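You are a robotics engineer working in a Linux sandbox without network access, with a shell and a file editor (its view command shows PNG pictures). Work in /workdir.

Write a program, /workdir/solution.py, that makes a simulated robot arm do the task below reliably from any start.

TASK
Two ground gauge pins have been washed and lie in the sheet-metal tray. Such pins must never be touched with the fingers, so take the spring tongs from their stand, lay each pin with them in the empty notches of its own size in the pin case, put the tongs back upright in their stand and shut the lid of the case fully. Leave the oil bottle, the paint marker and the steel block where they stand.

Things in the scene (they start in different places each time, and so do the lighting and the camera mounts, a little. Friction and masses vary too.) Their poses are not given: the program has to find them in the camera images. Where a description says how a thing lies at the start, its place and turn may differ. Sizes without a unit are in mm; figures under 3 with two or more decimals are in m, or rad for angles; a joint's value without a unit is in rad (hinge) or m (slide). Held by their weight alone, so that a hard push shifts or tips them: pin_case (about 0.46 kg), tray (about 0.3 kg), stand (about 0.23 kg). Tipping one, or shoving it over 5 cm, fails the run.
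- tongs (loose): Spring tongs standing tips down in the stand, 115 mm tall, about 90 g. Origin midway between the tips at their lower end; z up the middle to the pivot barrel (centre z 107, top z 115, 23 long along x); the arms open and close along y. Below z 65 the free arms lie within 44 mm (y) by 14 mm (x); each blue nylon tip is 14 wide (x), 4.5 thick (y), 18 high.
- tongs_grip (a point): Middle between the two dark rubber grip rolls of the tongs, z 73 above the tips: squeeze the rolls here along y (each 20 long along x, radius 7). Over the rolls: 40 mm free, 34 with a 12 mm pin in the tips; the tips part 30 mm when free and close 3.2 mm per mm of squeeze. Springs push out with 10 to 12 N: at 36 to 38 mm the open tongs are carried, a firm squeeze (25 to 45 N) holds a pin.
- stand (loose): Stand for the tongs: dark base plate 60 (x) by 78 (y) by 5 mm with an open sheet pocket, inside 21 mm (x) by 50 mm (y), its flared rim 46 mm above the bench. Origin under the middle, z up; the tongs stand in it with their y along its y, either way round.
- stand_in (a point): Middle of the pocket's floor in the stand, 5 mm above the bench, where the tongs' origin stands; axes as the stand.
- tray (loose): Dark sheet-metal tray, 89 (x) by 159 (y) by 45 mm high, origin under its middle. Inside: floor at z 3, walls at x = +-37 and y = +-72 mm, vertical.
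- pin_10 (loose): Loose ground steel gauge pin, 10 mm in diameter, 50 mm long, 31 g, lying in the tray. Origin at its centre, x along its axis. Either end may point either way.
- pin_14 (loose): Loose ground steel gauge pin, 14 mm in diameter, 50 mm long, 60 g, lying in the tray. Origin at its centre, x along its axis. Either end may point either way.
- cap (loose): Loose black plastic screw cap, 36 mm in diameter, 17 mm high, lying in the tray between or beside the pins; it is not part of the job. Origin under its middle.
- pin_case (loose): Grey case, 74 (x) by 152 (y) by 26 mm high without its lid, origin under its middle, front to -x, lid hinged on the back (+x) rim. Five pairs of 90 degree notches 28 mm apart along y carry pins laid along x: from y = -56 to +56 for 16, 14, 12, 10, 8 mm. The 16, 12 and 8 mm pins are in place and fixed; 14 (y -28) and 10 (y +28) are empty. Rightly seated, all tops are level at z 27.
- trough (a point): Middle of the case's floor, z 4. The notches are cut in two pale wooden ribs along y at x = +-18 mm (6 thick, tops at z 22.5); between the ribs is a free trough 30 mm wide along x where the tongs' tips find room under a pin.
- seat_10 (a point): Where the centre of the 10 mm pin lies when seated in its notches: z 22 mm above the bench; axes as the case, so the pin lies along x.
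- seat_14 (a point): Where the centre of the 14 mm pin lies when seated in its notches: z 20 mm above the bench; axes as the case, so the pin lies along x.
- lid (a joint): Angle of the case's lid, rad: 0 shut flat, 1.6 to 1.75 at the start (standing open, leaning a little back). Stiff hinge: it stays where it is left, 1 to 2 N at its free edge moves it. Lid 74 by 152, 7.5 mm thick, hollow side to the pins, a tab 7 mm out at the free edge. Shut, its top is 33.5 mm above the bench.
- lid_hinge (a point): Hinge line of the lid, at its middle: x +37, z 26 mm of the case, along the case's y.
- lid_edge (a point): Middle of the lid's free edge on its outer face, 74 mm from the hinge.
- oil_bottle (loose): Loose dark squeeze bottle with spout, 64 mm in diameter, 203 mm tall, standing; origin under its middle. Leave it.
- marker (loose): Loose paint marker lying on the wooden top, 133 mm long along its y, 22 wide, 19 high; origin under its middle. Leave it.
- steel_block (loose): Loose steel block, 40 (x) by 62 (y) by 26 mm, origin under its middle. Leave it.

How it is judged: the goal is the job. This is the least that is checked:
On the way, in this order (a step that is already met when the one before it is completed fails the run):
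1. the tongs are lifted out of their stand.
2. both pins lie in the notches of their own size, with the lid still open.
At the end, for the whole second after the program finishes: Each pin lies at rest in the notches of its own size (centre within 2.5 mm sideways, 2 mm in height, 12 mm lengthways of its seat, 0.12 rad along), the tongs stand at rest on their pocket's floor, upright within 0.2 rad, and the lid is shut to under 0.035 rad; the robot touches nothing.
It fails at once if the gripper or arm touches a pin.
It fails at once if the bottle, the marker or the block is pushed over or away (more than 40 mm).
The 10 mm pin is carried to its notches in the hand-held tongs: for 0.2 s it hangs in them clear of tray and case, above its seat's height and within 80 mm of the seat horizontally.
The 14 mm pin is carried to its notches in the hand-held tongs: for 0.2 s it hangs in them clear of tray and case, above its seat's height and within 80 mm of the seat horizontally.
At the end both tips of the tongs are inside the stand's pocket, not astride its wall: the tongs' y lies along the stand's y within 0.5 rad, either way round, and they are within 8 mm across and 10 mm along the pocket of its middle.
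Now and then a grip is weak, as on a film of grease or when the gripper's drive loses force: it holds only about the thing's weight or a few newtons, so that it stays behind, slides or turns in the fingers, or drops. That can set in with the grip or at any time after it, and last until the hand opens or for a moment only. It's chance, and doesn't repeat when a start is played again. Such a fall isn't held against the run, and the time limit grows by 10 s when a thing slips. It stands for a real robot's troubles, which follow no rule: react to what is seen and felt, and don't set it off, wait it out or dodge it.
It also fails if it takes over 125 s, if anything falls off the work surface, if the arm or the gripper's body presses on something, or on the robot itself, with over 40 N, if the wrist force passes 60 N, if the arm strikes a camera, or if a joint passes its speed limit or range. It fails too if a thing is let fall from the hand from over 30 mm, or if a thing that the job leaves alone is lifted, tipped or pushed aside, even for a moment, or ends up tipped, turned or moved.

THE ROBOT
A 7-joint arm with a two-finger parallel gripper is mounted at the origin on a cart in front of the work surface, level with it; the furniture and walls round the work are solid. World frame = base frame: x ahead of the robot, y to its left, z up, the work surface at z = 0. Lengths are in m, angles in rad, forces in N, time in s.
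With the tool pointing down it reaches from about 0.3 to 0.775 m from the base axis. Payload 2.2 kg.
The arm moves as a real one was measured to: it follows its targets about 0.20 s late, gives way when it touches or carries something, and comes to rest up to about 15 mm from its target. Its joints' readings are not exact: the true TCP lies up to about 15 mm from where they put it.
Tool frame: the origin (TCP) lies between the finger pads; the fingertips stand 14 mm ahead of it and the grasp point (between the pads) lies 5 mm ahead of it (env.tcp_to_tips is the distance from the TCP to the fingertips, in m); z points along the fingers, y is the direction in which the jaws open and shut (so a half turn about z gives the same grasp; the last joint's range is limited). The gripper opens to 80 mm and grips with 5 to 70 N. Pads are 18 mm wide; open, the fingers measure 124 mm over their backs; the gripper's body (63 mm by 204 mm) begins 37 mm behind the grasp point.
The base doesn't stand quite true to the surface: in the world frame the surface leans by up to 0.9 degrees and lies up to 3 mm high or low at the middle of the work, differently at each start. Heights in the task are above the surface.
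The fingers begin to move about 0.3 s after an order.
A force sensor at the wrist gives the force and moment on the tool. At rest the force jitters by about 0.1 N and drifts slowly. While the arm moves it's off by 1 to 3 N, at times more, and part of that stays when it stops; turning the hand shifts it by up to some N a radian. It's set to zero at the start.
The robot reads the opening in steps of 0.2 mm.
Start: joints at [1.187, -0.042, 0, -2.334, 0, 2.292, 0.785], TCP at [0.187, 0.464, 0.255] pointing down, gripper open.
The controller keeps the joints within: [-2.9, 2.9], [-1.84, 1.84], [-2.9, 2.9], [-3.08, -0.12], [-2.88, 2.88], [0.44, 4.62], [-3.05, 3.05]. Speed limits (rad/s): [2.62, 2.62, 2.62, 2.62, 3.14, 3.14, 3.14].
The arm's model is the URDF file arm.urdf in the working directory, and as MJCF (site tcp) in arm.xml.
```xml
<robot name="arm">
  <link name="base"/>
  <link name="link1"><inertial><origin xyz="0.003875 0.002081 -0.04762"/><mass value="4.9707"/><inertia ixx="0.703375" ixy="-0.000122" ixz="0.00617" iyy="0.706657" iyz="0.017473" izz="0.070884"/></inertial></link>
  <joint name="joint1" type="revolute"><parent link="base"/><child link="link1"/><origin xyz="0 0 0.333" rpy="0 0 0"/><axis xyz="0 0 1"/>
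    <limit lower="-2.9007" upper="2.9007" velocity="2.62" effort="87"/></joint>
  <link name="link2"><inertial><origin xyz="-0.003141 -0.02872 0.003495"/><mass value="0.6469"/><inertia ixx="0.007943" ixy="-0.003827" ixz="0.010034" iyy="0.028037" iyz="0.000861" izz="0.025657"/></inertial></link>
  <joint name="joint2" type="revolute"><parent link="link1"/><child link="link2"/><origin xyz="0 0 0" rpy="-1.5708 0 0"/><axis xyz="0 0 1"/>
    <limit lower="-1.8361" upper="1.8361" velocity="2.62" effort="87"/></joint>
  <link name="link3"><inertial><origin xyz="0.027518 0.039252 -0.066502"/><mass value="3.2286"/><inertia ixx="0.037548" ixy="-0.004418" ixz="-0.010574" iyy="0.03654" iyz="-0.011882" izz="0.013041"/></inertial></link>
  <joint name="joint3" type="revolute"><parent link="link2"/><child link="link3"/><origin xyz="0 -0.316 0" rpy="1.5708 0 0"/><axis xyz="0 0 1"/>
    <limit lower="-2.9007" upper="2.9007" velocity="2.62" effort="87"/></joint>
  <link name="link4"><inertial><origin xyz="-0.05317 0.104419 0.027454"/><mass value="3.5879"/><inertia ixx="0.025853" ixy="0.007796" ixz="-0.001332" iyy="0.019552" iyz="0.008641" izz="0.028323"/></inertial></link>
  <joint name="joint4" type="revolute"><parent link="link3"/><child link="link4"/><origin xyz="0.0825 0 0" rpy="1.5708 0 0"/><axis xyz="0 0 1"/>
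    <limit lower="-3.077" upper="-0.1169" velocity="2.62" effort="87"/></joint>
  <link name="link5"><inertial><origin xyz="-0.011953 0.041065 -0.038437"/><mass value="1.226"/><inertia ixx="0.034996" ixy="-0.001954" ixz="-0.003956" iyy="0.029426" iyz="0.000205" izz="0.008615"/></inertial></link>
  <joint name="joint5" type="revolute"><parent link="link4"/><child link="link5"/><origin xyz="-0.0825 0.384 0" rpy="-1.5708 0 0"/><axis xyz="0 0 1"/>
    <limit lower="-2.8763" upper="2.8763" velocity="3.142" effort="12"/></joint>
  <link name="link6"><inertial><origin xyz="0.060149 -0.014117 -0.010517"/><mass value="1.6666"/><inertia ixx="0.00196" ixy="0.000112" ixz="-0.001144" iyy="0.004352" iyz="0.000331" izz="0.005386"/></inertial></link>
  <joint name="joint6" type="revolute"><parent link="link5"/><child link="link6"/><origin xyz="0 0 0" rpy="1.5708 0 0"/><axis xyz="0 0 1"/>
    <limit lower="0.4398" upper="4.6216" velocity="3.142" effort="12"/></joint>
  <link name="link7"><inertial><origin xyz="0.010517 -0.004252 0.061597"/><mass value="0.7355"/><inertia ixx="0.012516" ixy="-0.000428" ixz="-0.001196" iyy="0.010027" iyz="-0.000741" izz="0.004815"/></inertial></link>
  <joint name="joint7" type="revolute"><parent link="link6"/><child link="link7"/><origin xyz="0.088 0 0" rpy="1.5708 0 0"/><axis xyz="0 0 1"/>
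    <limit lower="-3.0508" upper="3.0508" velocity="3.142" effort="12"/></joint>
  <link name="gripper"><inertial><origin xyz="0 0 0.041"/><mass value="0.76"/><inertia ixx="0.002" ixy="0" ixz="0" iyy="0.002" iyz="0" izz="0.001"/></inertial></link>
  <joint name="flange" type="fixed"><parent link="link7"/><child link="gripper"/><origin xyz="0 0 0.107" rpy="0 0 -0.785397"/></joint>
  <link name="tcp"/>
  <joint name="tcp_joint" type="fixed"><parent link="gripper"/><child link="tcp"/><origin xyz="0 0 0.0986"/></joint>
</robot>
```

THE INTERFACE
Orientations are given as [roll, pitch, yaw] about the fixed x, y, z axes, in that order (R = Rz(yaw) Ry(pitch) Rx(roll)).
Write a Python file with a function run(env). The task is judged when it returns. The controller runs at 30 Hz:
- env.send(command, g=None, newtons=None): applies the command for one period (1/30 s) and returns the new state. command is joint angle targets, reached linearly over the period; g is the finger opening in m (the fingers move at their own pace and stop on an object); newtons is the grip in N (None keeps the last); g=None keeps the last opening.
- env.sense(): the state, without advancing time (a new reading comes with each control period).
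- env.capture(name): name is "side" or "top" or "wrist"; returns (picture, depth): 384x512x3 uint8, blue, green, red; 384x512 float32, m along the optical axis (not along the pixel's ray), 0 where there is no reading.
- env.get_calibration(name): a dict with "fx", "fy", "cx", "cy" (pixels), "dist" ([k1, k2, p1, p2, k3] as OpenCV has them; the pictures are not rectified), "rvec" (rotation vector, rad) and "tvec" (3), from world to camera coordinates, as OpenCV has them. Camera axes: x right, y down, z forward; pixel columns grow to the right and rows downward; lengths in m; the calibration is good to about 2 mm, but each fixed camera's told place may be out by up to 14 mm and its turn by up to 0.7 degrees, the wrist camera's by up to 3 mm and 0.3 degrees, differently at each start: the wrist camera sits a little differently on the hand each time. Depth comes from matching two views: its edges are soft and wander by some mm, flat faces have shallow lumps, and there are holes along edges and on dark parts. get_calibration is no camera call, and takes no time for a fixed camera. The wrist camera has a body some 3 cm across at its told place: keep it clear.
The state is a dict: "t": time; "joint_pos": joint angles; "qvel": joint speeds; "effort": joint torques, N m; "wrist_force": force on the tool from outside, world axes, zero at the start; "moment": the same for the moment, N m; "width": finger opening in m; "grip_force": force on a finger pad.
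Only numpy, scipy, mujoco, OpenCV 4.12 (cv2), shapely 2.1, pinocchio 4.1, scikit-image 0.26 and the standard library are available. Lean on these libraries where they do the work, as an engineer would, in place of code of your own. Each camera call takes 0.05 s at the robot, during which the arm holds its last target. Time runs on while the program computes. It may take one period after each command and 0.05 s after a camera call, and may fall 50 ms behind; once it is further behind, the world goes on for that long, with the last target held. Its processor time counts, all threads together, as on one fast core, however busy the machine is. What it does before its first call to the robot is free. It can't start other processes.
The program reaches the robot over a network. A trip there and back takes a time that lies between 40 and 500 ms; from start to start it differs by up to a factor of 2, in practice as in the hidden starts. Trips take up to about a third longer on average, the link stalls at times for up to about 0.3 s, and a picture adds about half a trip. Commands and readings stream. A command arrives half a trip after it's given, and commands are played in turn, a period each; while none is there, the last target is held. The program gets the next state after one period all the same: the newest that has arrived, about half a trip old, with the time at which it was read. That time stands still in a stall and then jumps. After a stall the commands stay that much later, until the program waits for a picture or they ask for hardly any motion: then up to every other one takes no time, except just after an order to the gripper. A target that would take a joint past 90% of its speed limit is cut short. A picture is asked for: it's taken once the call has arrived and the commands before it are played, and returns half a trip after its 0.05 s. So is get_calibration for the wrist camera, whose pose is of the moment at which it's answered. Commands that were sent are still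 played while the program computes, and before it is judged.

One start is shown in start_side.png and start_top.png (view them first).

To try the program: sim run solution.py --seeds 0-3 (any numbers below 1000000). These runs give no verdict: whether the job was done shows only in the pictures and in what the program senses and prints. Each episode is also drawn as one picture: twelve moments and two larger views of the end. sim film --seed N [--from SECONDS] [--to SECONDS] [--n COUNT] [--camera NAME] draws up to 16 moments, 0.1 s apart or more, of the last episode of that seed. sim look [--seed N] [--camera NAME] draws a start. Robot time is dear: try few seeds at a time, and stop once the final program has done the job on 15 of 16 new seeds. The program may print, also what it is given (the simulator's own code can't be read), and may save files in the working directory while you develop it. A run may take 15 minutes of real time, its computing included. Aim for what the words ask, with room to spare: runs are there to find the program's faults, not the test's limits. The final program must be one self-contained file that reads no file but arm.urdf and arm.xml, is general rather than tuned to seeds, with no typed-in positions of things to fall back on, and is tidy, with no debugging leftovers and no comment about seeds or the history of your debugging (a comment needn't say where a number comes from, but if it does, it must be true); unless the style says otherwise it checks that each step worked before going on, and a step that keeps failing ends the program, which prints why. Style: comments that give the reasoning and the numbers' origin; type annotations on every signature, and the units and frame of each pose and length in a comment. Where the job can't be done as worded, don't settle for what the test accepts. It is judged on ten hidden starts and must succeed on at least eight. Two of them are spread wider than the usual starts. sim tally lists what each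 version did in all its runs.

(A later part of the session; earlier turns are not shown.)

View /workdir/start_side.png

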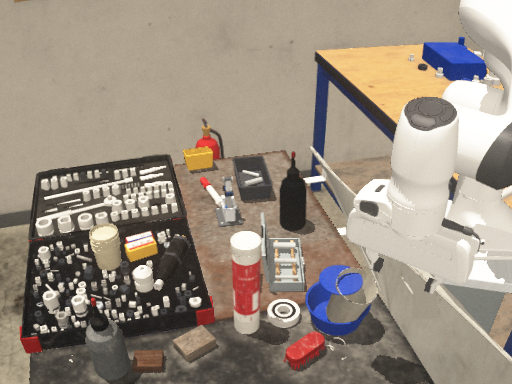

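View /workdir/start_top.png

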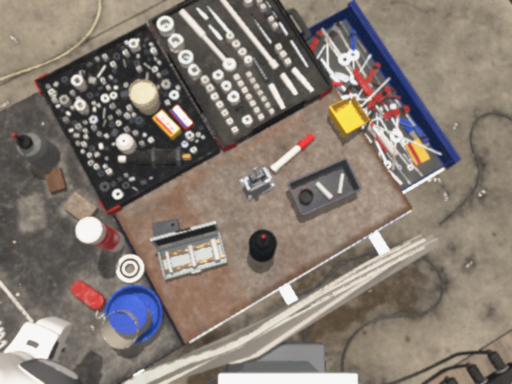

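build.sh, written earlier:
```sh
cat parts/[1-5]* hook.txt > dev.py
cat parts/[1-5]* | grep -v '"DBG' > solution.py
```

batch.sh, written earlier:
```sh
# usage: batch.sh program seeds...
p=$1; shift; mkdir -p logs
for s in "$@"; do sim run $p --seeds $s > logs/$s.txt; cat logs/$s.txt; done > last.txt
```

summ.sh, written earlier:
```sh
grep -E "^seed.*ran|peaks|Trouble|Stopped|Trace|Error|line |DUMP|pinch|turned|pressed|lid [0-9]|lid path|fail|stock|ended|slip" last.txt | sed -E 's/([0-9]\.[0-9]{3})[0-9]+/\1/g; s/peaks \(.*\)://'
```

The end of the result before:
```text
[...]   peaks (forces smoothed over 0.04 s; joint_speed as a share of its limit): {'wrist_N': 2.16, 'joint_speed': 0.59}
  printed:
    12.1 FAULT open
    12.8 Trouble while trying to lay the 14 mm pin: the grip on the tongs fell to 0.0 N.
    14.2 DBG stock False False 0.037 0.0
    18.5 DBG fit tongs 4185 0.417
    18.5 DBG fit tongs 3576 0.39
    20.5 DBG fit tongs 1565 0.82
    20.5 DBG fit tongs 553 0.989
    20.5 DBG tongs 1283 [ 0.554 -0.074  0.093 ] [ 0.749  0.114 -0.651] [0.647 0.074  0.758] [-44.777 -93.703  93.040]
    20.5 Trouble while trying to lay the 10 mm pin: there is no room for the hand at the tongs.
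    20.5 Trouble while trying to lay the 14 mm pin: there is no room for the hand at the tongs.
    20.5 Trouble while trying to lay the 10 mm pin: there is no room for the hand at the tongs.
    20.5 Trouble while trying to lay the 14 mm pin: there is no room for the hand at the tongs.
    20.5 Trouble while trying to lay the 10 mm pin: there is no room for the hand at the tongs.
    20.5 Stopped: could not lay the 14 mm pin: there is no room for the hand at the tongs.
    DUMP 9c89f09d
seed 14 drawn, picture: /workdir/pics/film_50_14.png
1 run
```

```bash
cd /workdir && ls && wc -l parts/* && cat build.sh batch.sh summ.sh && cat parts/10_geometry.py parts/20_vision.py
```

```bash
cd /workdir && cat parts/30_arm.py
```

```bash
cd /workdir && cat parts/40_scene.py
```

```bash
cd /workdir && head -c 29000 parts/50_job.py
```

```bash
cd /workdir && tail -c +29001 parts/50_job.py | head -c 29500; wc -c parts/*
```

```text
a0.py
a1.py
a2.py
a3.py
a4.py
a5.py
a6.py
arm.urdf
arm.xml
batch.sh
build.sh
data
dev.py
fake.py
hook.txt
inj.sh
last.txt
lib0.py
lidf.py
logs
m1.png
m2.png
off.py
p3.txt
parts
parts_v1
pbase.txt
pics
plot.py
probe0.py
probe1.py
probe2.py
probe3.py
rep.py
show.py
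slips.py
solution.py
start_side.png
start_top.png
summ.sh
t1.py
t2.py
t3.py
t4.py
t5.py
t6.py
  211 parts/10_geometry.py
  351 parts/20_vision.py
  212 parts/30_arm.py
  222 parts/40_scene.py
  854 parts/50_job.py
 1850 total
cat parts/[1-5]* hook.txt > dev.py
cat parts/[1-5]* | grep -v '"DBG' > solution.py
# usage: batch.sh program seeds...
p=$1; shift; mkdir -p logs
for s in "$@"; do sim run $p --seeds $s > logs/$s.txt; cat logs/$s.txt; done > last.txt
grep -E "^seed.*ran|peaks|Trouble|Stopped|Trace|Error|line |DUMP|pinch|turned|pressed|lid [0-9]|lid path|fail|stock|ended|slip" last.txt | sed -E 's/([0-9]\.[0-9]{3})[0-9]+/\1/g; s/peaks \(.*\)://'
"""Lay two gauge pins in their case with spring tongs, put the tongs back and shut the lid.

The top camera gives a rough map. Everything precise is measured with the wrist camera from
just above the place concerned, so that the error of the joint readings drops out.

Conventions
- Lengths are in m, angles in rad, forces in N and times in s. Shapes alone are written in mm.
- "World" is the base frame as the joint readings give it. The bench leans a little in it, so
  each picture also has a "bench" frame, whose z is the height above the bench.
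- A Pose is a 4x4 matrix taking a thing's own coordinates to the frame named in the comment.
- The frames of the tool, tongs, stand, tray, case and pins are those of the task.
"""
from __future__ import annotations

import itertools
from collections import Counter
from dataclasses import dataclass
from functools import cache, partial
from typing import Any, Callable, Iterable, Sequence

import cv2
import mujoco
import numpy as np
from numpy.linalg import inv, norm
from scipy import ndimage
from scipy.optimize import least_squares
from scipy.spatial import cKDTree
from scipy.spatial.transform import Rotation

Array = np.ndarray
Pose = np.ndarray
Part = tuple[Pose, Array, float]  # pose in its shape, half sizes (m), rounding about its x (m)

MM = 1e-3
DT = 1 / 30  # s, control period


class Failed(Exception):
    """A step did not work; the message says why."""


# --------------------------------------------------------------------------------- geometry

def frame(x: float = 0, y: float = 0, z: float = 0,
          yaw: float = 0, pitch: float = 0, roll: float = 0) -> Pose:
    """Pose at (x, y, z) m, turned by Rz(yaw) Ry(pitch) Rx(roll)."""
    (cy, cp, cr), (sy, sp, sr) = np.cos([yaw, pitch, roll]), np.sin([yaw, pitch, roll])
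    return np.array([[cy * cp, cy * sp * sr - sy * cr, cy * sp * cr + sy * sr, x],
                     [sy * cp, sy * sp * sr + cy * cr, sy * sp * cr - cy * sr, y],
                     [-sp, cp * sr, cp * cr, z],
                     [0, 0, 0, 1]])


def apply(pose: Pose, points: Array) -> Array:
    """Points (m) given in a pose's own frame, in the frame that the pose is given in."""
    return points @ pose[:3, :3].T + pose[:3, 3]


def heading(pose: Pose) -> float:
    """Direction (rad) of a pose's x axis, seen from above."""
    return float(np.arctan2(pose[1, 0], pose[0, 0]))


def turn_between(a: Array, b: Array) -> Pose:
    """The smallest rotation that takes direction a to direction b."""
    pose = np.eye(4)
    pose[:3, :3] = Rotation.align_vectors([b], [a])[0].as_matrix()
    return pose


def lattice(*axes: Sequence[float]) -> Array:
    """All combinations of the given coordinates, one per row."""
    return np.stack(np.meshgrid(*axes, indexing="ij"), -1).reshape(-1, len(axes))


def box(centre: Sequence[float], size: Sequence[float], pitch: float = 0, roll: float = 0) -> Part:
    """A box; centre and full size in mm, in the frame of its shape."""
    return frame(*np.multiply(centre, MM), 0, pitch, roll), np.multiply(size, MM / 2), 0.0


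def rod(centre: Sequence[float], diameter: float, length: float, upright: bool = False) -> Part:
    """A cylinder along x, or along z if upright; all in mm, in the frame of its shape."""
    pose, half, _ = box(centre, (length, diameter, diameter), pitch=np.pi / 2 * upright)
    return pose, half, diameter * MM / 2


def walls(x: float, y: float, thickness: float, low: float, high: float) -> list[Part]:
    """Four walls with their inner faces at +-x and +-y, from z low to high; all in mm."""
    z, height, t = (low + high) / 2, high - low, thickness
    return [part for s in (-1, 1) for part in (
        box((s * (x + t / 2), 0, z), (t, 2 * (y + t), height)),
        box((0, s * (y + t / 2), z), (2 * (x + t), t, height)))]


class Shape:
    """A union of boxes and cylinders: fitted to depth points, and kept clear of the hand."""

    def __init__(self, parts: Sequence[Part]) -> None:
        self.parts = list(parts)
        to_parts = np.array([inv(pose) for pose, _, _ in parts], np.float32)
        self._turn = to_parts[:, :3, :3].transpose(1, 0, 2)
        self._shift = to_parts[:, :3, 3].T[..., None]
        self._half = np.array([half for _, half, _ in parts], np.float32).T[..., None]
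        self._round = np.array([radius for _, _, radius in parts], np.float32)[:, None]
        signs = lattice((-1, 1), (-1, 1), (-1, 1))
        corners = np.vstack([apply(pose, signs * half) for pose, half, _ in parts])
        self.low, self.high = corners.min(0), corners.max(0)  # m, bounds in the shape's frame

    def distance(self, points: Array) -> Array:
        """Signed distance (m) of points (m, the shape's frame) from the surface."""
        x, y, z = np.abs(self._turn @ points.T.astype(np.float32) + self._shift) - self._half
        across = self._corner(y + self._round, z + self._round) - self._round
        return self._corner(x, across).min(0).astype(float)

    @staticmethod
    def _corner(a: Array, b: Array) -> Array:
        """Signed distance from the quadrant a < 0, b < 0."""
        outside = np.sqrt(np.maximum(a, 0) ** 2 + np.maximum(b, 0) ** 2)
        return outside + np.minimum(np.maximum(a, b), 0)

    def near(self, points: Array, reach: float) -> Array:
        """Which points (m, the shape's frame) lie within reach (m) of the shape's bounds."""
        return ((points > self.low - reach) & (points < self.high + reach)).all(-1)

    def skin(self, step: float) -> Array:
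        """Points (m, the shape's frame) on the surface, about step (m) apart."""
        points = []
        for pose, half, radius in self.parts:
            grid = lattice(*(np.linspace(-h, h, int(np.ceil(2 * h / step)) + 1) for h in half))
            grid = grid[np.isclose(np.abs(grid), half).any(1)]
            if radius:
                grid[:, 1:] *= radius / np.maximum(norm(grid[:, 1:], axis=1), radius)[:, None]
            points.append(apply(pose, grid))
        return np.vstack(points)


@dataclass
class Thing:
    """A shape and where it was last seen (world)."""
    shape: Shape
    pose: Pose

    def distance(self, points: Array, reach: float) -> Array:
        """Signed distance (m) of points (m, world) from the thing, cut off at reach (m)."""
        local = apply(inv(self.pose), points)
        near = self.shape.near(local, reach)
        distance = np.full(len(points), reach)
        distance[near] = np.minimum(self.shape.distance(local[near]), reach)
        return distance


# Sizes are the task's. What it leaves open (wall thicknesses, the bottle's outline, the flare
# of the pocket, the upper arms of the tongs) is read off wrist-camera point clouds.
BOTTLE = Shape([rod((0, 0, height / 2), diameter, height, upright=True)
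                for diameter, height in ((64, 112), (55, 127), (32, 157), (10, 203))])
TRAY = Shape([box((0, 0, 1.5), (78, 148, 3)), *walls(37, 72, 2, 0, 45),
              *walls(37, 72, 7.5, 43, 45)])
STAND = Shape([box((0, 0, 2.5), (60, 78, 5)), *walls(10.5, 25, 1.5, 5, 40),
               *(box((s * 13.5, 0, 42.5), (1.5, 56, 8), pitch=s * 0.65) for s in (-1, 1)),
               *(box((0, s * 28, 42.5), (27, 1.5, 8), roll=-s * 0.65) for s in (-1, 1))])
POCKET_FLOOR = 0.005  # m, z in the stand's frame

PIN_LENGTH = 0.050  # m
PINS = {size: Shape([rod((0, 0, 0), size, 50)]) for size in (14, 10)}  # by diameter in mm
SEATS = {14: frame(0, -0.028, 0.020), 10: frame(0, 0.028, 0.022)}  # pin poses in the case


def rib(x: float) -> list[Part]:
    """One rib at x (mm, case frame) with its two empty notches; the others are full of pin."""
    parts, edges = [], [-73.0]
    for size, seat in SEATS.items():
        y, apex = seat[1, 3] / MM, seat[2, 3] / MM - size / np.sqrt(2)
        depth = 22.5 - apex  # and half the width, at 90 degrees
        edges += [y - depth, y + depth]
        parts += [box((x, y + s * (depth / 2 + 2), apex + depth / 2 - 2),
                      (6, depth * np.sqrt(2), 4 * np.sqrt(2)), roll=s * np.pi / 4) for s in (-1, 1)]
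    return parts + [box((x, (a + b) / 2, 13.25), (6, b - a, 18.5))
                    for a, b in np.reshape(edges + [73.0], (3, 2))]


CASE = Shape([box((0, 0, 2), (74, 152, 4)), *walls(34.5, 73.5, 2.5, 0, 26), *rib(-18), *rib(18),
              *(rod((0, y, 27 - size / 2), size, 50) for size, y in ((16, -56), (12, 0), (8, 56)))])
# The lid's frame lies on the hinge and has the case's axes when the lid is shut.
LID = Shape([box((-37, 0, 5.75), (74, 152, 3.5)), box((-77, 0, 5.5), (8, 36, 4)),
             box((-73, 0, 3.75), (2, 152, 7.5)),
             *(box((-37, y, 3.75), (74, 2, 7.5)) for y in (-75, 75))])
LID_TOP = 0.0075  # m, z of the outer face in the lid's frame
LID_OPEN = 1.68  # rad, middle of the range at the start


def lid_pose(angle: float) -> Pose:
    """Pose of the lid in the case's frame."""
    return frame(0.037, 0, 0.026, pitch=angle)


GRIP_HEIGHT = 0.073  # m, z of the grip rolls in the tongs' frame
TONGS_HEIGHT = 0.115  # m


def tongs_parts(gap: float) -> list[Part]:
    """The tongs with their tips gap (mm) apart; each arm swings about the pivot at z 107."""
    parts = [rod((0, 0, 107), 13, 23), *(rod((x, 0, 107), 16, 2) for x in (-10.5, 10.5))]
    for s in (-1, 1):
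        swing = frame(z=0.107, roll=-s * (30 - gap) / 200) @ frame(z=-0.107)
        arm = [box((0, s * 9, 93), (14, 3, 32), roll=s * 0.33), rod((0, s * 13, 73), 14, 20),
               box((0, s * 19.5, 42), (14, 5, 48)), box((0, s * 17.25, 9), (14, 4.5, 18))]
        parts += [(swing @ pose, half, radius) for pose, half, radius in arm]
    return parts


TONGS = Shape(tongs_parts(30))


# ----------------------------------------------------------------------------------- vision

class Lens:
    """The ray of every pixel of one camera."""

    def __init__(self, calibration: dict[str, Any]) -> None:
        c = calibration
        self.focal = c["fx"]  # pixels
        self.matrix = np.array([[c["fx"], 0, c["cx"]], [0, c["fy"], c["cy"]], [0, 0, 1]])
        self.distortion = np.asarray(c["dist"], float)
        pixels = lattice(np.arange(384.0), np.arange(512.0))[:, None, ::-1].copy()
        plane = cv2.undistortPoints(pixels, self.matrix, self.distortion).reshape(384, 512, 2)
        self.rays = np.dstack([plane, np.ones((384, 512))]).astype(np.float32)  # camera frame
        turn = cv2.Rodrigues(np.asarray(c["rvec"], float))[0]
        self.pose = inv(np.vstack([np.c_[turn, c["tvec"]], [0, 0, 0, 1]]))  # world, when told


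class View:
    """One picture as a point cloud, levelled on the bench."""

    def __init__(self, picture: Array, depth: Array, lens: Lens, camera: Pose,
                 bench: Pose = np.eye(4), floor: Callable[[Array], Array] | None = None) -> None:
        """camera is the camera's pose and bench an earlier view's bench frame (both world).

        floor gives the height (m) of any known raised floor at points (m, world).
        """
        self.picture, self.lens, self.camera = picture, lens, camera
        depth = cv2.medianBlur(depth, 3)
        # Soft depth edges smear points along the rays. They look like surfaces seen edge on,
        # so whatever is steeper than 76 degrees (slope 4) against its ray is dropped.
        slope = cv2.magnitude(cv2.Sobel(depth, -1, 1, 0), cv2.Sobel(depth, -1, 0, 1)) / 8
        valid = (depth > 0) & (slope * lens.focal < 4 * depth)
        world = apply(camera.astype(np.float32), lens.rays[valid] * depth[valid, None])
        sample = world[::23].astype(float)
        if floor:
            sample[:, 2] -= floor(sample)
        self.bench = self._level(sample, bench)  # world
        self.points = apply(inv(self.bench).astype(np.float32), world)  # m, bench frame
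        self.colours = picture[valid]
        self.own = np.zeros(len(world), bool)  # which points are on the hand or what it holds

    @staticmethod
    def _level(points: Array, guess: Pose) -> Pose:
        """The bench frame (world) from points (m, world): the commonest plane near the guess."""
        local = apply(inv(guess), points)
        local = local[np.abs(local[:, 2]) < 0.04]
        if len(local) < 200:
            raise Failed("the bench is not in the picture")
        design = np.c_[local[:, :2], np.ones(len(local))]
        trios = np.random.default_rng(0).integers(len(local), size=(80, 3))
        planes = (np.linalg.pinv(design[trios]) @ local[trios, 2:])[..., 0]
        planes = np.vstack([planes[norm(planes[:, :2], axis=1) < 0.06], np.zeros(3)])
        # 1.5 mm is twice the wrist camera's depth noise.
        plane = planes[(np.abs(planes @ design.T - local[:, 2]) < 0.0015).sum(1).argmax()]
        for _ in range(4):
            on = np.abs(design @ plane - local[:, 2]) < 0.0015
            plane = np.linalg.lstsq(design[on], local[on, 2], rcond=None)[0]
        return guess @ frame(z=plane[2], pitch=-np.arctan(plane[0]), roll=np.arctan(plane[1]))

    def on_bench(self, pose: Pose, z: float = 0) -> Pose:
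        """A pose (world) set upright at height z (m) above this view's bench (world)."""
        local = inv(self.bench) @ pose
        return self.bench @ frame(local[0, 3], local[1, 3], z, heading(local))

    def around(self, thing: Thing, reach: float, above: float, below: float = 1) -> Array:
        """Points (m, the thing's frame) within reach of a thing and between two heights (m)."""
        points = self.points[(self.points[:, 2] > above) & (self.points[:, 2] < below) & ~self.own]
        local = apply(inv(thing.pose) @ self.bench, points)
        return local[thing.shape.near(local, reach)]


def thin_out(points: Array, count: int) -> Array:
    """At most count of the points, picked evenly."""
    return points[np.linspace(0, len(points) - 1, min(count, len(points))).astype(int)]


def fit(shape: Shape, points: Array, free: Sequence[int], scales: Sequence[float]
        ) -> tuple[Pose, float]:
    """Move a shape onto points (m, its present frame).

    free picks the arguments of frame() that may change; scales (m) are the distances beyond
    which a point counts as an outlier, pass by pass. Returns the shape's new pose in its
    present frame and the share of the points within 1.5 mm of it.
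    """
    if len(points) < 40:
        return np.eye(4), 0.0
    points = thin_out(points, 900)
    unit = np.array([1, 1, 1, 30, 30, 30])[list(free)] * MM  # 30 mrad move a rim by 1 to 2 mm

    def pose(values: Array) -> Pose:
        arguments = np.zeros(6)
        arguments[list(free)] = values * unit
        return frame(*arguments)

    def misfit(values: Array) -> Array:
        return shape.distance(apply(inv(pose(values)), points)) / MM

    def slopes(values: Array) -> Array:
        here = misfit(values)
        return np.array([(misfit(values + step) - here) / 0.05
                         for step in np.eye(len(free)) * 0.05]).T

    values = np.zeros(len(free))
    for scale in scales:
        values = least_squares(misfit, values, slopes, loss="cauchy", f_scale=scale / MM,
                               x_scale=3.0, ftol=1e-3, max_nfev=12).x
    return pose(values), float(np.mean(np.abs(misfit(values)) < 1.5))


FLAT = (0, 1, 3)  # x, y and yaw: the freedom of a thing that stands on the bench

CELL = 0.004  # m, cell of the height maps
MAP_CORNER = np.array([0.1, -0.55])  # m, bench frame; the map covers the arm's reach ahead
MAP_SIZE = (200, 290)  # cells along x and y


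def height_map(points: Array) -> Array:
    """Greatest height (m) in each cell, from points (m, bench frame); NaN where there is none."""
    cells = np.floor((points[:, :2] - MAP_CORNER) / CELL + 0.5).astype(int)
    inside = ((cells >= 0) & (cells < MAP_SIZE)).all(1)
    heights = np.full(MAP_SIZE, -np.inf, np.float32)
    np.maximum.at(heights, tuple(cells[inside].T), points[inside, 2].astype(np.float32))
    heights[np.isinf(heights)] = np.nan
    return heights


def fill_holes(heights: Array) -> Array:
    """A height map with each unseen cell taken from the nearest seen one."""
    nearest = ndimage.distance_transform_edt(np.isnan(heights), return_distances=False,
                                             return_indices=True)
    return heights[tuple(nearest)]


class Template:
    """How a shape with a strip of free bench round it looks in the top camera's height map."""

    def __init__(self, parts: Sequence[Part], ceiling: float, symmetry: float) -> None:
        """Heights are cut off at ceiling (m); the shape repeats after a turn by symmetry."""
        shape = Shape(parts)
        self.ceiling, self.symmetry = ceiling, symmetry
        self.first = np.floor(shape.low[:2] / CELL).astype(int) - 2  # cell of the corner
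        last = np.ceil(shape.high[:2] / CELL).astype(int) + 2
        x, y = (np.arange(a, b + 1) * CELL for a, b in zip(self.first, last))
        z = np.arange(0, shape.high[2], CELL / 2)
        solid = shape.distance(lattice(x, y, z)).reshape(len(x), len(y), len(z)) < CELL * 0.6
        # The top camera's depth is blurred over about a cell and a half.
        blurred = cv2.GaussianBlur((solid * z).max(2).astype(np.float32), (0, 0), 1.5)
        self.heights = np.minimum(blurred, np.float32(ceiling))

    def find(self, heights: Array, allowed: Array) -> tuple[Pose, float]:
        """Best pose (bench frame) among the allowed cells, and its relative squared error."""
        heights = cv2.GaussianBlur(np.clip(heights, -0.01, self.ceiling), (0, 0), 0.7)
        cells = np.argwhere(allowed)
        middle = (cells.min(0) + cells.max(0)) / 2
        half = int(norm(cells - middle, axis=1).max() - self.first.min()) + 8
        best = np.inf, np.eye(4)
        for yaw in np.arange(0, self.symmetry - 0.01, np.radians(6)):
            # The map is turned instead of the template, so that the template stays snug.
            turn = frame(yaw=yaw)[:2, :2]
            to_map = np.c_[turn, middle - turn @ (half, half)]
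            turned = cv2.warpAffine(heights, to_map[::-1][:, [1, 0, 2]], (2 * half, 2 * half),
                                    flags=cv2.INTER_LINEAR | cv2.WARP_INVERSE_MAP)
            errors = cv2.matchTemplate(turned, self.heights, cv2.TM_SQDIFF)
            corners = np.rint((cells - middle) @ turn + half + self.first).astype(int)
            errors = errors[tuple(np.clip(corners, 0, np.array(errors.shape) - 1).T)]
            if errors.min() < best[0]:
                best = errors.min(), frame(*(MAP_CORNER + cells[errors.argmin()] * CELL), 0, yaw)
        return best[1], float(best[0] / np.sum(self.heights ** 2))


def moved(parts: Iterable[Part], pose: Pose) -> list[Part]:
    """Parts placed at a pose in another shape's frame."""
    return [(pose @ own, half, radius) for own, half, radius in parts]


TEMPLATES = {
    "bottle": Template(BOTTLE.parts, 0.2, np.radians(6)),
    "case": Template(CASE.parts + moved(LID.parts, lid_pose(LID_OPEN)), 0.07, 2 * np.pi),
    "tray": Template(TRAY.parts, 0.03, np.pi),
    "stand": Template(STAND.parts + moved(TONGS.parts, frame(z=POCKET_FLOOR)), 0.09, np.pi),
}
SHAPES = {"bottle": BOTTLE, "case": CASE, "tray": TRAY, "stand": STAND}


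def find_things(heights: Array) -> dict[str, Pose]:
    """Rough poses (bench frame) of the bottle, case, tray and stand in the top height map."""
    places = MAP_CORNER + lattice(*map(np.arange, MAP_SIZE)) * CELL
    radius = norm(places, axis=1).reshape(MAP_SIZE)
    # The things stand within reach on the open bench, so there is bare bench close to each.
    bare = ndimage.binary_opening(np.abs(heights) < 0.006, iterations=4)
    allowed = (radius > 0.3) & (radius < 0.8) & (ndimage.distance_transform_edt(~bare) < 15)
    found = {}
    for name, template in TEMPLATES.items():
        pose, error = template.find(heights, allowed)
        if error > 0.6:
            raise Failed(f"the top camera does not show the {name}")
        found[name] = pose
        if name == "bottle":  # The others are on the same bench top, which is under 0.6 m long.
            allowed &= norm(places - pose[:2, 3], axis=1).reshape(MAP_SIZE) < 0.45
        local = apply(inv(pose), np.c_[places, np.zeros(len(places))])
        allowed &= ~SHAPES[name].near(local, 0.025).reshape(MAP_SIZE)
        # Wiped off the map, it cannot spoil the match of a neighbour.
        heights = np.where(SHAPES[name].near(local, 0.006).reshape(MAP_SIZE), 0, heights)
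    return found


def map_shift(top: Array, wrist: Array) -> Array:
    """The shift (m, x and y) that lays the top camera's height map on the wrist camera's."""
    reach = 12  # cells: the told place of the top camera and the joint errors add up to 45 mm
    seen = np.isfinite(wrist).astype(np.float32)[reach:-reach, reach:-reach]
    wrist = np.clip(np.nan_to_num(wrist), 0, 0.06)[reach:-reach, reach:-reach]
    errors = cv2.matchTemplate(np.clip(top, 0, 0.06), wrist, cv2.TM_SQDIFF, mask=seen)
    return (reach - np.array(np.unravel_index(errors.argmin(), errors.shape))) * CELL


def pin_candidates(points: Array, size: int) -> Iterable[Pose]:
    """Level poses (the points' frame, z up) in which a pin of size mm covers many points."""
    radius = size * MM / 2
    points = thin_out(points, 900).astype(np.float32)
    yaws = np.arange(0, np.pi, np.pi / 24, dtype=np.float32)
    for _ in range(4):
        if len(points) < 40:
            return
        # Each of a sample of the points is tried as lying on the pin's crest.
        centres = thin_out(points, 50) - np.float32([0, 0, radius])
        x, y, z = (points - centres[:, None, None]).transpose(3, 0, 1, 2)
        cos, sin = np.cos(yaws)[:, None], np.sin(yaws)[:, None]
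        along, off = x * cos + y * sin, np.hypot(y * cos - x * sin, z)
        on = (np.abs(off - radius) < 0.0012) & (np.abs(along) < 0.04) & (z > 0)
        best = np.unravel_index(on.sum(2).argmax(), on.shape[:2])
        if not on[best].any():
            return
        middle = np.percentile(along[best][on[best]], (2, 98)).mean()
        yield frame(*centres[best[0]], yaws[best[1]]) @ frame(x=middle)
        points = points[(off[best] > radius + 0.002) | (np.abs(along[best] - middle) > 0.03)]


def fit_pin(points: Array, size: int, guess: Pose, least: float = 0.034) -> Pose | None:
    """A pin's pose from points and a guess, all in one frame with z up (m).

    None unless the points cover a length of least (m) of it. Where an end is hidden, the
    guess decides the place along the axis.
    """
    radius = size * MM / 2
    endless = Shape([rod((0, 0, 0), size, 200)])
    pose = guess
    for reach, scale in ((0.005, 0.0015), (0.002, 0.0007)):
        local = apply(inv(pose), points)
        local = local[(endless.distance(local) < reach) & (np.abs(local[:, 0]) < 0.032)]
        pose = pose @ fit(endless, local, (1, 2, 3, 4), (scale,))[0]
    local = apply(inv(pose), points)
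    local = local[(local[:, 2] > radius / 2) & (np.abs(local[:, 1]) < radius * 0.8)]
    off = np.abs(endless.distance(local))
    along = np.sort(local[off < 0.0012, 0])
    # The pin is the longest unbroken stretch of crest; the rest belongs to its neighbours.
    stretches = np.split(along, np.flatnonzero(np.diff(along) > 0.0025) + 1)
    along = max(stretches, key=lambda stretch: np.sum(np.abs(stretch) < 0.03))
    if len(along) < 40:
        return None
    low, high = np.percentile(along, (0.5, 99.5))
    over = (local[:, 0] > low) & (local[:, 0] < high) & (off < 0.008)
    if not least < high - low < PIN_LENGTH + 0.008 or len(along) < 0.8 * over.sum():
        return None
    if high - low > PIN_LENGTH - 0.005:
        return pose @ frame(x=(low + high) / 2)
    return pose @ frame(x=np.clip(0, high - PIN_LENGTH / 2, low + PIN_LENGTH / 2))


def is_blue(colours: Array) -> Array:
    """Which colours (blue, green, red) are those of the tongs' tips and of the rings on the rolls."""
    blue, green, red = np.moveaxis(colours.astype(int), -1, 0)
    return (blue > 1.6 * red + 15) & (blue > green + 20)


def clusters(points: Array, gap: float) -> list[Array]:
    """Indices of the groups that points (m) form from above, parted by more than gap (m)."""
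    if not len(points):
        return []
    cells = tuple(((points[:, :2] - points[:, :2].min(0)) / gap).astype(int).T)
    occupied = np.zeros((cells[0].max() + 1, cells[1].max() + 1), int)
    np.add.at(occupied, cells, 1)
    labels = ndimage.label(occupied > 2, np.ones((3, 3)))[0][cells]
    return [np.flatnonzero(labels == label)
            for label in np.flatnonzero(np.bincount(labels) > 80) if label]


def tongs_candidates(points: Array) -> list[Pose]:
    """Rough poses of tongs whose visible points these are (m, bench frame)."""
    top = points[points[:, 2] > 0.07]
    poses = []
    if len(top) > 50:  # Standing, they show their rolls and barrel, which are widest along y.
        wide = np.linalg.svd(top[:, :2] - top[:, :2].mean(0), full_matrices=False)[2][0]
        poses.append(frame(*top[:, :2].mean(0), points[:, 2].max() - TONGS_HEIGHT,
                           np.arctan2(-wide[0], wide[1])))
    # Fallen or leaning, they are longest along z and widest along y; either end may be the top.
    long, wide, _ = np.linalg.svd(points - points.mean(0), full_matrices=False)[2]
    for z in (long, -long):
        pose = np.eye(4)
        pose[:3, :3] = np.c_[np.cross(wide, z), wide, z]
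        reach = np.percentile((points - points.mean(0)) @ z, 99)
        pose[:3, 3] = points.mean(0) + (reach - TONGS_HEIGHT) * z
        poses.append(pose)
    return poses


def fit_tongs(points: Array, guess: Pose) -> tuple[Pose, int]:
    """The free tongs' pose from points and a guess (m, one frame), and how many points agree."""
    if guess[2, 2] > 0.7:  # Round the foot of standing tongs there may be anything.
        points = points[points[:, 2] > 0.05]
    # They are turned about their grip, which is near the middle of what shows of them.
    grip = frame(z=GRIP_HEIGHT)
    shape, pose = Shape(moved(TONGS.parts, inv(grip))), guess @ grip
    for reach, scales in ((0.02, (0.005, 0.002)), (0.007, (0.001,))):
        local = apply(inv(pose), points)
        local = local[shape.near(local, reach)]
        local = local[shape.distance(local) < reach]
        step, share = fit(shape, local, range(6), scales)
        pose = pose @ step
    print("DBG fit tongs", len(local), share)
    return pose @ inv(grip), round(share * len(local)) if share > 0.7 else 0


def find_tips(view: View, tongs: Pose) -> Array | None:
    """Direction (world) from the camera to the middle of the tips' lower front edges.

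    tongs is their expected pose (world), with x towards the camera. The blue tips stand out
    in colour, while their depth is poor. The edges sought are their topmost rows of pixels.
    """
    def pixels(points: Array) -> Array:
        local = apply(inv(view.camera) @ tongs, points)
        return (local / local[:, 2:] @ view.lens.matrix.T)[:, :2]

    # The window ends short of the rolls, which have blue rings.
    window = pixels(lattice((-0.015, 0.04), (-0.035, 0.035), (0,)))
    (left, top), (right, bottom) = np.maximum([window.min(0), window.max(0)], 0).astype(int)
    labels, _ = ndimage.label(is_blue(view.picture[top:bottom, left:right]))
    sizes = np.bincount(labels.ravel())[1:]
    if np.sum(sizes > 40) < 2:
        return None
    columns, rows = [], []
    for label in np.argsort(sizes)[-2:] + 1:
        row, column = np.nonzero(labels == label)
        columns.extend(column[row < row.min() + 5])
        rows.append(row.min() - 0.5)
    # A held pin hides part of an inner edge, but never the outer ones.
    column, row = left + (min(columns) + max(columns)) / 2, top + np.mean(rows)
    ray = [ndimage.map_coordinates(view.lens.rays[..., k], [[row], [column]], order=1)[0]
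           for k in range(3)]
    return view.camera[:3, :3] @ ray / norm(ray)
```

```text


# -------------------------------------------------------------------------------------- arm

# Motions are planned for the "hand" frame: the tool frame turned half over about its x, so
# that its z points up, like that of the tongs it holds. Its origin is the TCP.
HAND_IN_TOOL = frame(roll=np.pi)
FINGERTIP = -0.0136  # m, z in the hand frame
PALM = 0.0324  # m, z in the hand frame: the body begins 37 mm behind the grasp point

# The arm acts as a joint spring plus a spring at the flange, with dry friction in each joint.
# The figures are round values that match its logged torques against its tracking errors.
JOINT_STIFFNESS = np.diag([40.0, 30, 50, 25, 35, 25, 10])  # N m / rad
JOINT_DAMPING = np.diag([4.0, 6, 5, 5, 3, 2, 1])  # N m s / rad
FLANGE_STIFFNESS = np.diag([400.0] * 3 + [15.0] * 3)  # N / m, N m / rad
FLANGE_DAMPING = np.diag([37.0] * 3 + [2.0] * 3)  # N s / m, N m s / rad
FRICTION = np.array([0.8, 1.15, 0.6, 0.9, 1.2, 0.6, 0.4])  # N m
HAND_EXCESS = 1.2  # N, weight at the flange that the arm's own gravity compensation misses

JOINT_LOW = np.array([-2.9, -1.84, -2.9, -3.08, -2.88, 0.44, -3.05])
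JOINT_HIGH = np.array([2.9, 1.84, 2.9, -0.12, 2.88, 4.62, 3.05])
MOVING = [0, 1, 3, 4, 5, 6]  # Joint 3 stays put: six joints suffice and the elbow stays up.


def coordinates(pose: Pose) -> Array:
    """The arguments of frame() for a hand pose (world), with the yaw that joint 7 can take."""
    middle = np.arctan2(pose[1, 3], pose[0, 3]) + np.pi / 4  # the yaw at which joint 7 is zero
    yaw = middle + (heading(pose) - middle + np.pi) % (2 * np.pi) - np.pi
    return np.r_[pose[:3, 3], yaw, -np.arcsin(pose[2, 0]), np.arctan2(pose[2, 1], pose[2, 2])]


def timed_path(poses: Sequence[Pose], speeds: float | Sequence[float], ramp: float) -> list[Pose]:
    """One hand pose (world) per period along straight legs between poses.

    speeds (m/s) is one for all legs or one for each. Averaging over ramp seconds makes the
    start and stop smooth and rounds the corners.
    """
    corners = np.array([coordinates(pose) for pose in poses])
    legs = np.diff(corners, axis=0)
    swivel = legs[:, 3] - np.diff(np.arctan2(corners[:, 1], corners[:, 0]))
    # 1.8 rad/s for joint 7 and 0.6 rad/s of tilt keep the wrist well inside its speed limits.
    durations = np.max([norm(legs[:, :3], axis=1) / speeds, np.abs(swivel) / 1.8,
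                        norm(legs[:, 4:], axis=1) / 0.6], axis=0) + 1e-6
    times = np.r_[0, np.cumsum(durations)]
    window = np.hanning(round(ramp / DT) + 2)
    clock = np.arange(-len(window), times[-1] / DT + len(window)) * DT
    smooth = [np.convolve(np.interp(clock, times, column), window / window.sum(), "valid")
              for column in corners.T]
    return [frame(*row) for row in np.transpose(smooth)[2:]]


class Arm:
    """Streams targets that make up for the arm's softness, lag and friction."""

    def __init__(self, env: Any) -> None:
        self.env = env
        self.model = mujoco.MjModel.from_xml_path("arm.xml")
        self.data = mujoco.MjData(self.model)
        self.state = env.sense()
        self.wanted = self.joints  # rad, where the joints are meant to be
        self.push = np.zeros(7)  # direction in which each joint's friction is made up for
        self.friction = np.array([FRICTION, FRICTION])  # N m, moving backwards and forwards
        self.load = 0.0  # N, weight of what the hand holds
        self.opening, self.force = 0.08, 20.0  # m and N, the order to the gripper
        self.glided = np.zeros(7, bool)  # the joints that moved in the last part of a motion
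        self.watch: Callable[[], None] | None = None  # called after every period

    @property
    def joints(self) -> Array:
        """The newest joint readings (rad)."""
        return np.array(self.state["joint_pos"])

    @property
    def pose(self) -> Pose:
        """The hand's pose (world) by the newest readings."""
        return self.forward(self.joints)

    def forward(self, joints: Array) -> Pose:
        """The hand's pose (world) for joint angles (rad)."""
        self.data.qpos[:] = joints
        mujoco.mj_kinematics(self.model, self.data)
        tool = np.eye(4)
        tool[:3, :3], tool[:3, 3] = self.data.site_xmat[0].reshape(3, 3), self.data.site_xpos[0]
        return tool @ HAND_IN_TOOL

    def _jacobian(self, point: Array) -> Array:
        """Jacobian of a point (m, world) of the hand, at the angles last given to forward()."""
        jacobian = np.zeros((6, 7))
        mujoco.mj_comPos(self.model, self.data)
        mujoco.mj_jac(self.model, self.data, jacobian[:3], jacobian[3:], point,
                      self.model.nbody - 1)
        return jacobian

    def inverse(self, pose: Pose, start: Array) -> Array | None:
        """Joint angles near start for a hand pose (world); None if it is out of reach."""
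        joints = start.copy()
        for _ in range(20):
            now = self.forward(joints)
            error = np.r_[pose[:3, 3] - now[:3, 3],
                          cv2.Rodrigues(pose[:3, :3] @ now[:3, :3].T)[0].ravel()]
            if np.abs(error).max() < 2e-5:
                return joints
            step = np.linalg.solve(self._jacobian(now[:3, 3].copy())[:, MOVING], error)
            joints[MOVING] += step * min(1, 0.5 / np.abs(step).max())
        return None

    def reaches(self, pose: Pose) -> bool:
        """Whether a hand pose (world) leaves room to the joint limits and the singularities."""
        azimuth = np.arctan2(pose[1, 3], pose[0, 3])
        swivel = np.pi / 4 + azimuth - coordinates(pose)[3]
        joints = self.inverse(pose, np.array([azimuth, 0.3, 0, -2.1, 0, 2.4, swivel]))
        if joints is None or ((joints < JOINT_LOW + 0.12) | (joints > JOINT_HIGH - 0.12)).any():
            return False
        # Lengths are divided by 0.3 m, a link's length. The least singular value is then 0.3 to
        # 0.4 with the hand pointing down, and the determinant changes sign at a singularity.
        jacobian = self._jacobian(pose[:3, 3].copy())[:, MOVING] / np.repeat([[0.3], [1]], 3, 0)
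        return bool(np.linalg.det(jacobian) < 0 and np.linalg.svd(jacobian)[1][-1] > 0.13)

    def _springs(self, joints: Array) -> tuple[Array, Array, Array]:
        """Stiffness and damping matrices, and the torques that carry the excess weight."""
        self.forward(joints)
        flange = self._jacobian(self.data.xpos[-1].copy())
        return (JOINT_STIFFNESS + flange.T @ FLANGE_STIFFNESS @ flange,
                JOINT_DAMPING + flange.T @ FLANGE_DAMPING @ flange,
                flange[2] * (HAND_EXCESS + self.load))

    def _send(self, speed: Array = np.zeros(7), acceleration: Array = np.zeros(7)) -> None:
        """One period: the target leads the wanted angles by the stretch the motion needs."""
        stiffness, damping, torque = self._springs(self.wanted)
        inertial = np.zeros(7)
        mujoco.mj_makeM(self.model, self.data)
        mujoco.mj_mulM(self.model, self.data, inertial, acceleration)
        friction = self.push * np.where(self.push > 0, self.friction[1], self.friction[0])
        lead = np.linalg.solve(stiffness, torque + inertial + damping @ speed + friction)
        target = np.clip(self.wanted + lead, JOINT_LOW, JOINT_HIGH)
        self.state = self.env.send(target, self.opening, self.force)
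        if self.watch:
            self.watch()

    def hold(self, periods: int) -> None:
        """Keep the present target."""
        for _ in range(periods):
            self._send()

    def follow(self, path: Sequence[Pose], stop: Callable[[], bool] | None = None) -> bool:
        """Play hand poses (world), one per period; True if stop() cut them short."""
        joints = [self.wanted]
        for pose in path:
            joints.append(self.inverse(pose, joints[-1]))
            if joints[-1] is None or (joints[-1] < JOINT_LOW).any() or (joints[-1] > JOINT_HIGH).any():
                raise Failed("a path leaves the arm's reach")
        # With the hand aslant the wrist may have to turn fast; 2 rad/s is well under any limit.
        stretch = max(np.abs(np.diff(joints, axis=0)).max() / DT / 2, 1)
        joints = ndimage.zoom(np.array(joints), (stretch, 1), order=1, mode="nearest")
        speeds = np.gradient(joints, DT, axis=0)
        accelerations = np.gradient(speeds, DT, axis=0)
        self.glided = np.abs(joints[-1] - joints[max(-len(joints), -14)]) > 0.002
        for self.wanted, speed, acceleration in zip(joints[1:], speeds[1:], accelerations[1:]):
            self.push = np.where(np.abs(speed) > 1e-3, np.sign(speed), self.push)
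            self._send(speed, acceleration)
            if stop and stop():
                return True
        return False

    def move(self, poses: Sequence[Pose], speeds: float | Sequence[float], ramp: float = 0.4,
             stop: Callable[[], bool] | None = None) -> bool:
        """Go straight through hand poses (world) at speeds (m/s); see timed_path and follow."""
        return self.follow(timed_path([self.forward(self.wanted), *poses], speeds, ramp), stop)

    def finish(self, picture: bool = False, free: bool = True) -> tuple[Array, Array] | None:
        """Wait until the arm has played all commands and stands; take a wrist picture if asked.

        Both camera calls are answered only after the commands before them, however slow the
        network is. If the hand is free, what is left of the error corrects the friction.
        """
        self.hold(7)  # The arm's own lag is about 0.2 s.
        shot = self.env.capture("wrist") if picture else None
        if not picture:
            self.env.get_calibration("wrist")
        self.state = self.env.sense()
        # Friction leaves a few mm at most; more means that the hand touches something.
        if free and norm((self.forward(self.wanted) - self.pose)[:3, 3]) < 0.004:
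            short = self.push * (self._springs(self.wanted)[0] @ (self.wanted - self.joints))
            # A joint that did not move only proves that its friction is not less than its torque.
            short = np.where(self.glided, short, np.maximum(short, 0))
            self.friction[(self.push > 0).astype(int), np.arange(7)] += 0.8 * short
            self.friction = np.clip(self.friction, 0.2 * FRICTION, 2 * FRICTION)
        # The arm is left where it stands, to the friction of its joints.
        self.wanted, self.push = self.joints, np.zeros(7)
        if self.watch:
            self.watch()
        return shot

    def arrive(self, goal: Pose, point: Array, tolerance: float) -> float:
        """Finish a move to goal (world), and correct it until a point (m, hand frame) is within
        tolerance (m) of where it should be. Returns the distance left (m)."""
        for tries_left in (2, 1, 0):
            self.finish()
            error = float(norm(apply(self.pose, point) - apply(goal, point)))
            print("DBG arrive", (apply(self.pose, point) - apply(goal, point)) * 1e3)
            if error < tolerance or not tries_left:
                break
            self.move([goal], 0.03, 0.2)
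        return error

    def grip(self, opening: float, force: float) -> None:
        """Order the fingers to an opening (m) with a force (N) and wait until they are there."""
        travel = abs(self.state["width"] - opening)
        self.opening, self.force = opening, force
        # They start 0.3 s after the order and move at 0.1 m/s; finish() waits 0.2 s more.
        self.hold(round((0.3 + travel / 0.1) / DT))
        self.finish(free=False)
```

```text


# ------------------------------------------------------------------------------------ scene

def body_points(camera: Array) -> Array:
    """Points (m, hand frame) on the gripper's body, the wrist, and the camera at camera (m)."""
    return Shape([box((0, 0, PALM / MM + 33), (63, 204, 66)), box(camera / MM, (34, 34, 34)),
                  box((0, 0, 125), (90, 176, 50)), rod((0, 0, 190), 120, 80, upright=True)]
                 ).skin(0.012)


@cache
def finger_points(opening: float) -> Array:
    """Points (m, hand frame) on the fingers at an opening (m): slim at the tips, 22 mm thick
    at the roots."""
    inner = opening / MM / 2
    return Shape([part for s in (-1, 1) for part in (
        box((0, s * (inner + 7), FINGERTIP / MM + 10), (18, 14, 20)),
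        box((0, s * (inner + 11), 19), (22, 22, 26)))]).skin(0.009)


@cache
def lower_arms(gap: float) -> Array:
    """Points (m, tongs' frame) on the tongs below the rolls, with the tips gap (mm) apart.

    The lowest 6 mm are left out: they are meant to come close to the floor.
    """
    points = Shape(tongs_parts(gap)).skin(0.004)
    return points[(points[:, 2] > 0.006) & (points[:, 2] < 0.066)]


NOTHING = cKDTree(np.zeros((0, 3)))


class Scene:
    """What is known of the work place, in the world frame."""

    def __init__(self) -> None:
        self.bench = np.eye(4)  # the bench frame of the latest picture (world)
        self.things: dict[Any, Thing] = {}  # by name; loose pins by their size
        self.lid_angle = LID_OPEN  # rad
        self.clutter = NOTHING  # points (m, world) in all other things
        self.bare = np.zeros((0, 3))  # points (m, world) in the middle of patches of bare bench

    def set_lid(self, angle: float) -> None:
        """Put the lid on the case at an angle (rad)."""
        self.lid_angle = angle
        self.things["lid"] = Thing(LID, self.things["case"].pose @ lid_pose(angle))

    def chart(self, heights: Array, to_world: Pose) -> None:
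        """Take clutter and bare bench from a height map whose bench frame is to_world."""
        cells = lattice(*map(np.arange, MAP_SIZE))
        floor = apply(to_world, np.c_[MAP_CORNER + cells * CELL, np.zeros(len(cells))])
        known = np.zeros(len(cells), bool)
        for name, shape in SHAPES.items():
            reach = 0.035 if name == "case" else 0.018  # the map's blur, and the leaning lid
            known |= shape.near(apply(inv(self.things[name].pose), floor), reach)
        # The top camera's depth has lumps of up to 10 mm.
        tops = np.where(known, 0, ndimage.maximum_filter(heights, 2).ravel())
        sample = (cells % 2 == 0).all(1)
        layers = [floor[keep] + np.outer(tops[keep] - below, (0, 0, 1))
                  for below in np.arange(0, 0.3, 0.015)
                  for keep in [sample & (tops - below > 0.012)]]
        self.clutter = cKDTree(np.vstack(layers), balanced_tree=False)
        flat = (np.abs(heights) < 0.011) & ~known.reshape(MAP_SIZE)
        roomy = ndimage.distance_transform_edt(flat) * CELL > 0.035
        self.bare = floor[roomy.ravel() & (cells % 4 == 0).all(1)]

    def floor(self, points: Array) -> Array:
        """Height (m) above the bench of the floor of the tray, case or stand at points (m, world)."""
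        heights = np.zeros(len(points))
        for name, height in (("tray", 0.003), ("case", 0.004), ("stand", POCKET_FLOOR)):
            if thing := self.things.get(name):
                local = np.abs(apply(inv(thing.pose), points)[:, :2])
                heights[(local < thing.shape.parts[0][1][:2]).all(1)] = height
        return heights

    def distance(self, points: Array, reach: float, ignore: Sequence[Any] = ()) -> Array:
        """Distance (m) of points (m, world) from the modelled things, cut off at reach (m)."""
        return np.min([thing.distance(points, reach) for name, thing in self.things.items()
                       if name not in ignore], axis=0)

    def clearance(self, poses: Sequence[Pose], points: Array, reach: float,
                  ignore: Sequence[Any] = (), loose: cKDTree | None = None) -> Array:
        """For each hand pose (world), how near points (m, hand frame) come to anything (m).

        The result is cut off at reach (m). loose points (m, world) from a close view stand in
        for the coarse clutter.
        """
        world = np.vstack([apply(pose, points) for pose in poses])
        clutter = (loose or self.clutter).query(world, distance_upper_bound=reach)[0]
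        nearest = np.minimum(self.distance(world, reach, ignore), clutter)
        return nearest.reshape(len(poses), -1).min(1)

    def unexplained(self, view: View, centre: Array, radius: float, below: float,
                    ignore: Sequence[Any] = ()) -> Array:
        """Indices of a view's points within radius (m) of centre (m, world) and under the
        height below (m) that are neither bench nor a modelled thing."""
        middle = apply(inv(view.bench), centre)
        x, y, z = view.points.T
        near = np.flatnonzero((z > 0.005) & (z < below) & ~view.own
                              & (np.hypot(x - middle[0], y - middle[1]) < radius))
        return near[self.distance(apply(view.bench, view.points[near]), 0.004, ignore) > 0.0025]

    def beside(self, view: View, name: Any, radius: float) -> cKDTree:
        """Points (m, world) of the low, loose things within radius (m) of a thing."""
        thing = self.things[name]
        middle = apply(thing.pose, (thing.shape.low + thing.shape.high) / 2)
        points = apply(view.bench, view.points[self.unexplained(view, middle, radius, 0.04)])
        points = points[thing.distance(points, 0.005) > 0.004]
        company = cKDTree(points).query_ball_point(points, 0.003, return_length=True)
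        return cKDTree(points[company > 12])  # Fewer are stray points off an edge.

    def refit(self, view: View, name: str, rough: bool = False, least: int = 800) -> bool:
        """Correct a thing's pose by a view; False if fewer than least points show it, or badly.

        The pose must be good to about 7 mm already, or to 14 mm if it is said to be rough.
        """
        thing = Thing(self.things[name].shape, view.on_bench(self.things[name].pose))
        # Floors say nothing about the place, and above the rim are lid, tongs or hand.
        above, below = {"bottle": (0.02, 0.16), "case": (0.008, 0.029), "tray": (0.022, 0.048),
                        "stand": (0.008, 0.048)}[name]
        free = (0, 1) if name == "bottle" else FLAT
        passes = [(0.014, (0.005, 0.002))] * rough + [(0.007, (0.003, 0.001))]
        for reach, scales in passes:
            points = view.around(thing, reach, above, below)
            others = self.distance(apply(thing.pose, points), 0.003, (name, "lid", "tongs"))
            points = points[others > 0.002]
            step, share = fit(thing.shape, points, free, scales)
            thing.pose = thing.pose @ step
        print("DBG refit", name, len(points), round(share, 2), (inv(self.things[name].pose) @ thing.pose)[:3, 3] * 1e3, round(heading(inv(self.things[name].pose) @ thing.pose), 3))
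        if share < 0.6 or len(points) < least:
            return False
        self.things[name] = thing
        if name == "case":
            self.set_lid(self.lid_angle)
        return True

    def measure_lid(self, view: View) -> bool:
        """Read the lid's angle from a view; False if it does not show the lid on the case."""
        hinge = view.on_bench(self.things["case"].pose) @ lid_pose(0)
        points = apply(inv(hinge) @ view.bench, view.points[~view.own])
        x, y, z = points.T
        radius = np.hypot(x, z)
        points = points[(np.abs(y) < 0.07) & (radius > 0.03) & (radius < 0.083) & (z > 0.003)
                        & (x < 0.03)]
        points = points[self.distance(apply(hinge, points), 0.008, ("case", "lid")) > 0.006]
        if len(points) < 150:
            return False
        x, _, z = points.T
        angle = np.median(np.arctan2(z, -x) - np.arcsin(LID_TOP / np.hypot(x, z)))
        step, share = fit(LID, apply(frame(pitch=-angle), points), (4,), (0.003, 0.001))
        angle += np.arcsin(step[0, 2])
        print("DBG lid", len(points), angle, share)
        if share < 0.6:
            return False
        self.set_lid(float(angle))
        return True

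    def find_tongs(self, view: View, centre: Array, radius: float) -> bool:
        """Look for the free tongs, in any attitude, within radius (m) of centre (m, world)."""
        near = self.unexplained(view, centre, radius, 0.125, ignore=("tongs",))
        points, blue = view.points[near].astype(float), is_blue(view.colours[near])
        fits = []
        if "tongs" in self.things:
            fits.append(fit_tongs(points, inv(view.bench) @ self.things["tongs"].pose))
        if not fits or fits[0][1] < 300:
            fits += [fit_tongs(points[group], guess) for group in clusters(points, 0.006)
                     if blue[group].sum() > 5 and np.ptp(points[group], axis=0).max() < 0.17
                     for guess in tongs_candidates(points[group])]
        pose, count = max(fits, key=lambda pair: pair[1], default=(None, 0))
        if count < 300:
            return False
        print("DBG tongs", count, pose[:3, 3], pose[:3, 2], pose[:3, 1], (inv(self.things["stand"].pose) @ view.bench @ pose)[:3, 3] * 1e3)
        if pose[2, 2] > np.cos(0.07):  # They cannot rest at so small a lean: they stand upright.
            grip = view.bench @ pose @ frame(z=GRIP_HEIGHT + 0.02)
            floor = self.floor(grip[None, :3, 3])[0]
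            pose = inv(view.bench) @ view.on_bench(grip, floor)
        self.things["tongs"] = Thing(TONGS, view.bench @ pose)
        return True

    def find_pin(self, view: View, size: int, centre: Array, radius: float) -> bool:
        """Look for a loose pin within radius (m) of centre (m, world)."""
        points = view.points[self.unexplained(view, centre, radius, 0.045, ignore=tuple(PINS))]
        last = [inv(view.bench) @ self.things[size].pose] if size in self.things else []
        fresh = (guess for group in clusters(points, 0.003)
                 if np.ptp(points[group], axis=0).max() < 0.125  # shorter than the marker
                 for guess in pin_candidates(points[group], size))
        for guess in itertools.chain(last, fresh):
            pose = fit_pin(points, size, guess)
            if pose is None:
                continue
            # It must rest on a floor, which tells the two sizes apart by 4 mm, or else on
            # something as high as the ribs.
            axis = apply(pose, np.outer(np.linspace(-0.023, 0.023, 24), (1, 0, 0)))
            support = axis[:, 2] - self.floor(apply(view.bench, axis))
            if axis[:, 2].min() > 0.017:
                support = self.distance(apply(view.bench, axis), 0.02, tuple(PINS))
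            print("DBG pin", size, pose[:3, 3], round(heading(pose), 3), round(pose[2, 0], 3), support.min() - size * MM / 2)
            if abs(support.min() - size * MM / 2) < 0.0019:
                pitch = -np.arcsin(pose[2, 0])
                level = frame(*pose[:3, 3], heading(pose), pitch if abs(pitch) > 0.05 else 0)
                self.things[size] = Thing(PINS[size], view.bench @ level)
                return True
        return False

    def seated(self, size: int) -> bool:
        """Whether a pin was last seen in its notches, on both ribs."""
        if size not in self.things:
            return False
        pin = inv(self.things["case"].pose @ SEATS[size]) @ self.things[size].pose
        print("DBG seated", size, pin[:3, 3] * 1e3, pin[1:3, 0])
        return bool((np.abs(pin[:3, 3]) < (0.008, 0.0022, 0.0019)).all()
                    and norm(pin[1:3, 0]) < 0.08)

    def tongs_are_home(self) -> bool:
        """Whether the tongs were last seen standing in the pocket."""
        if "tongs" not in self.things:
            return False
        tongs = inv(self.things["stand"].pose @ frame(z=POCKET_FLOOR)) @ self.things["tongs"].pose
        return bool((np.abs(tongs[:3, 3]) < (0.007, 0.009, 0.004)).all()
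                    and abs(tongs[1, 0]) < 0.3 and tongs[2, 2] > np.cos(0.15))
```

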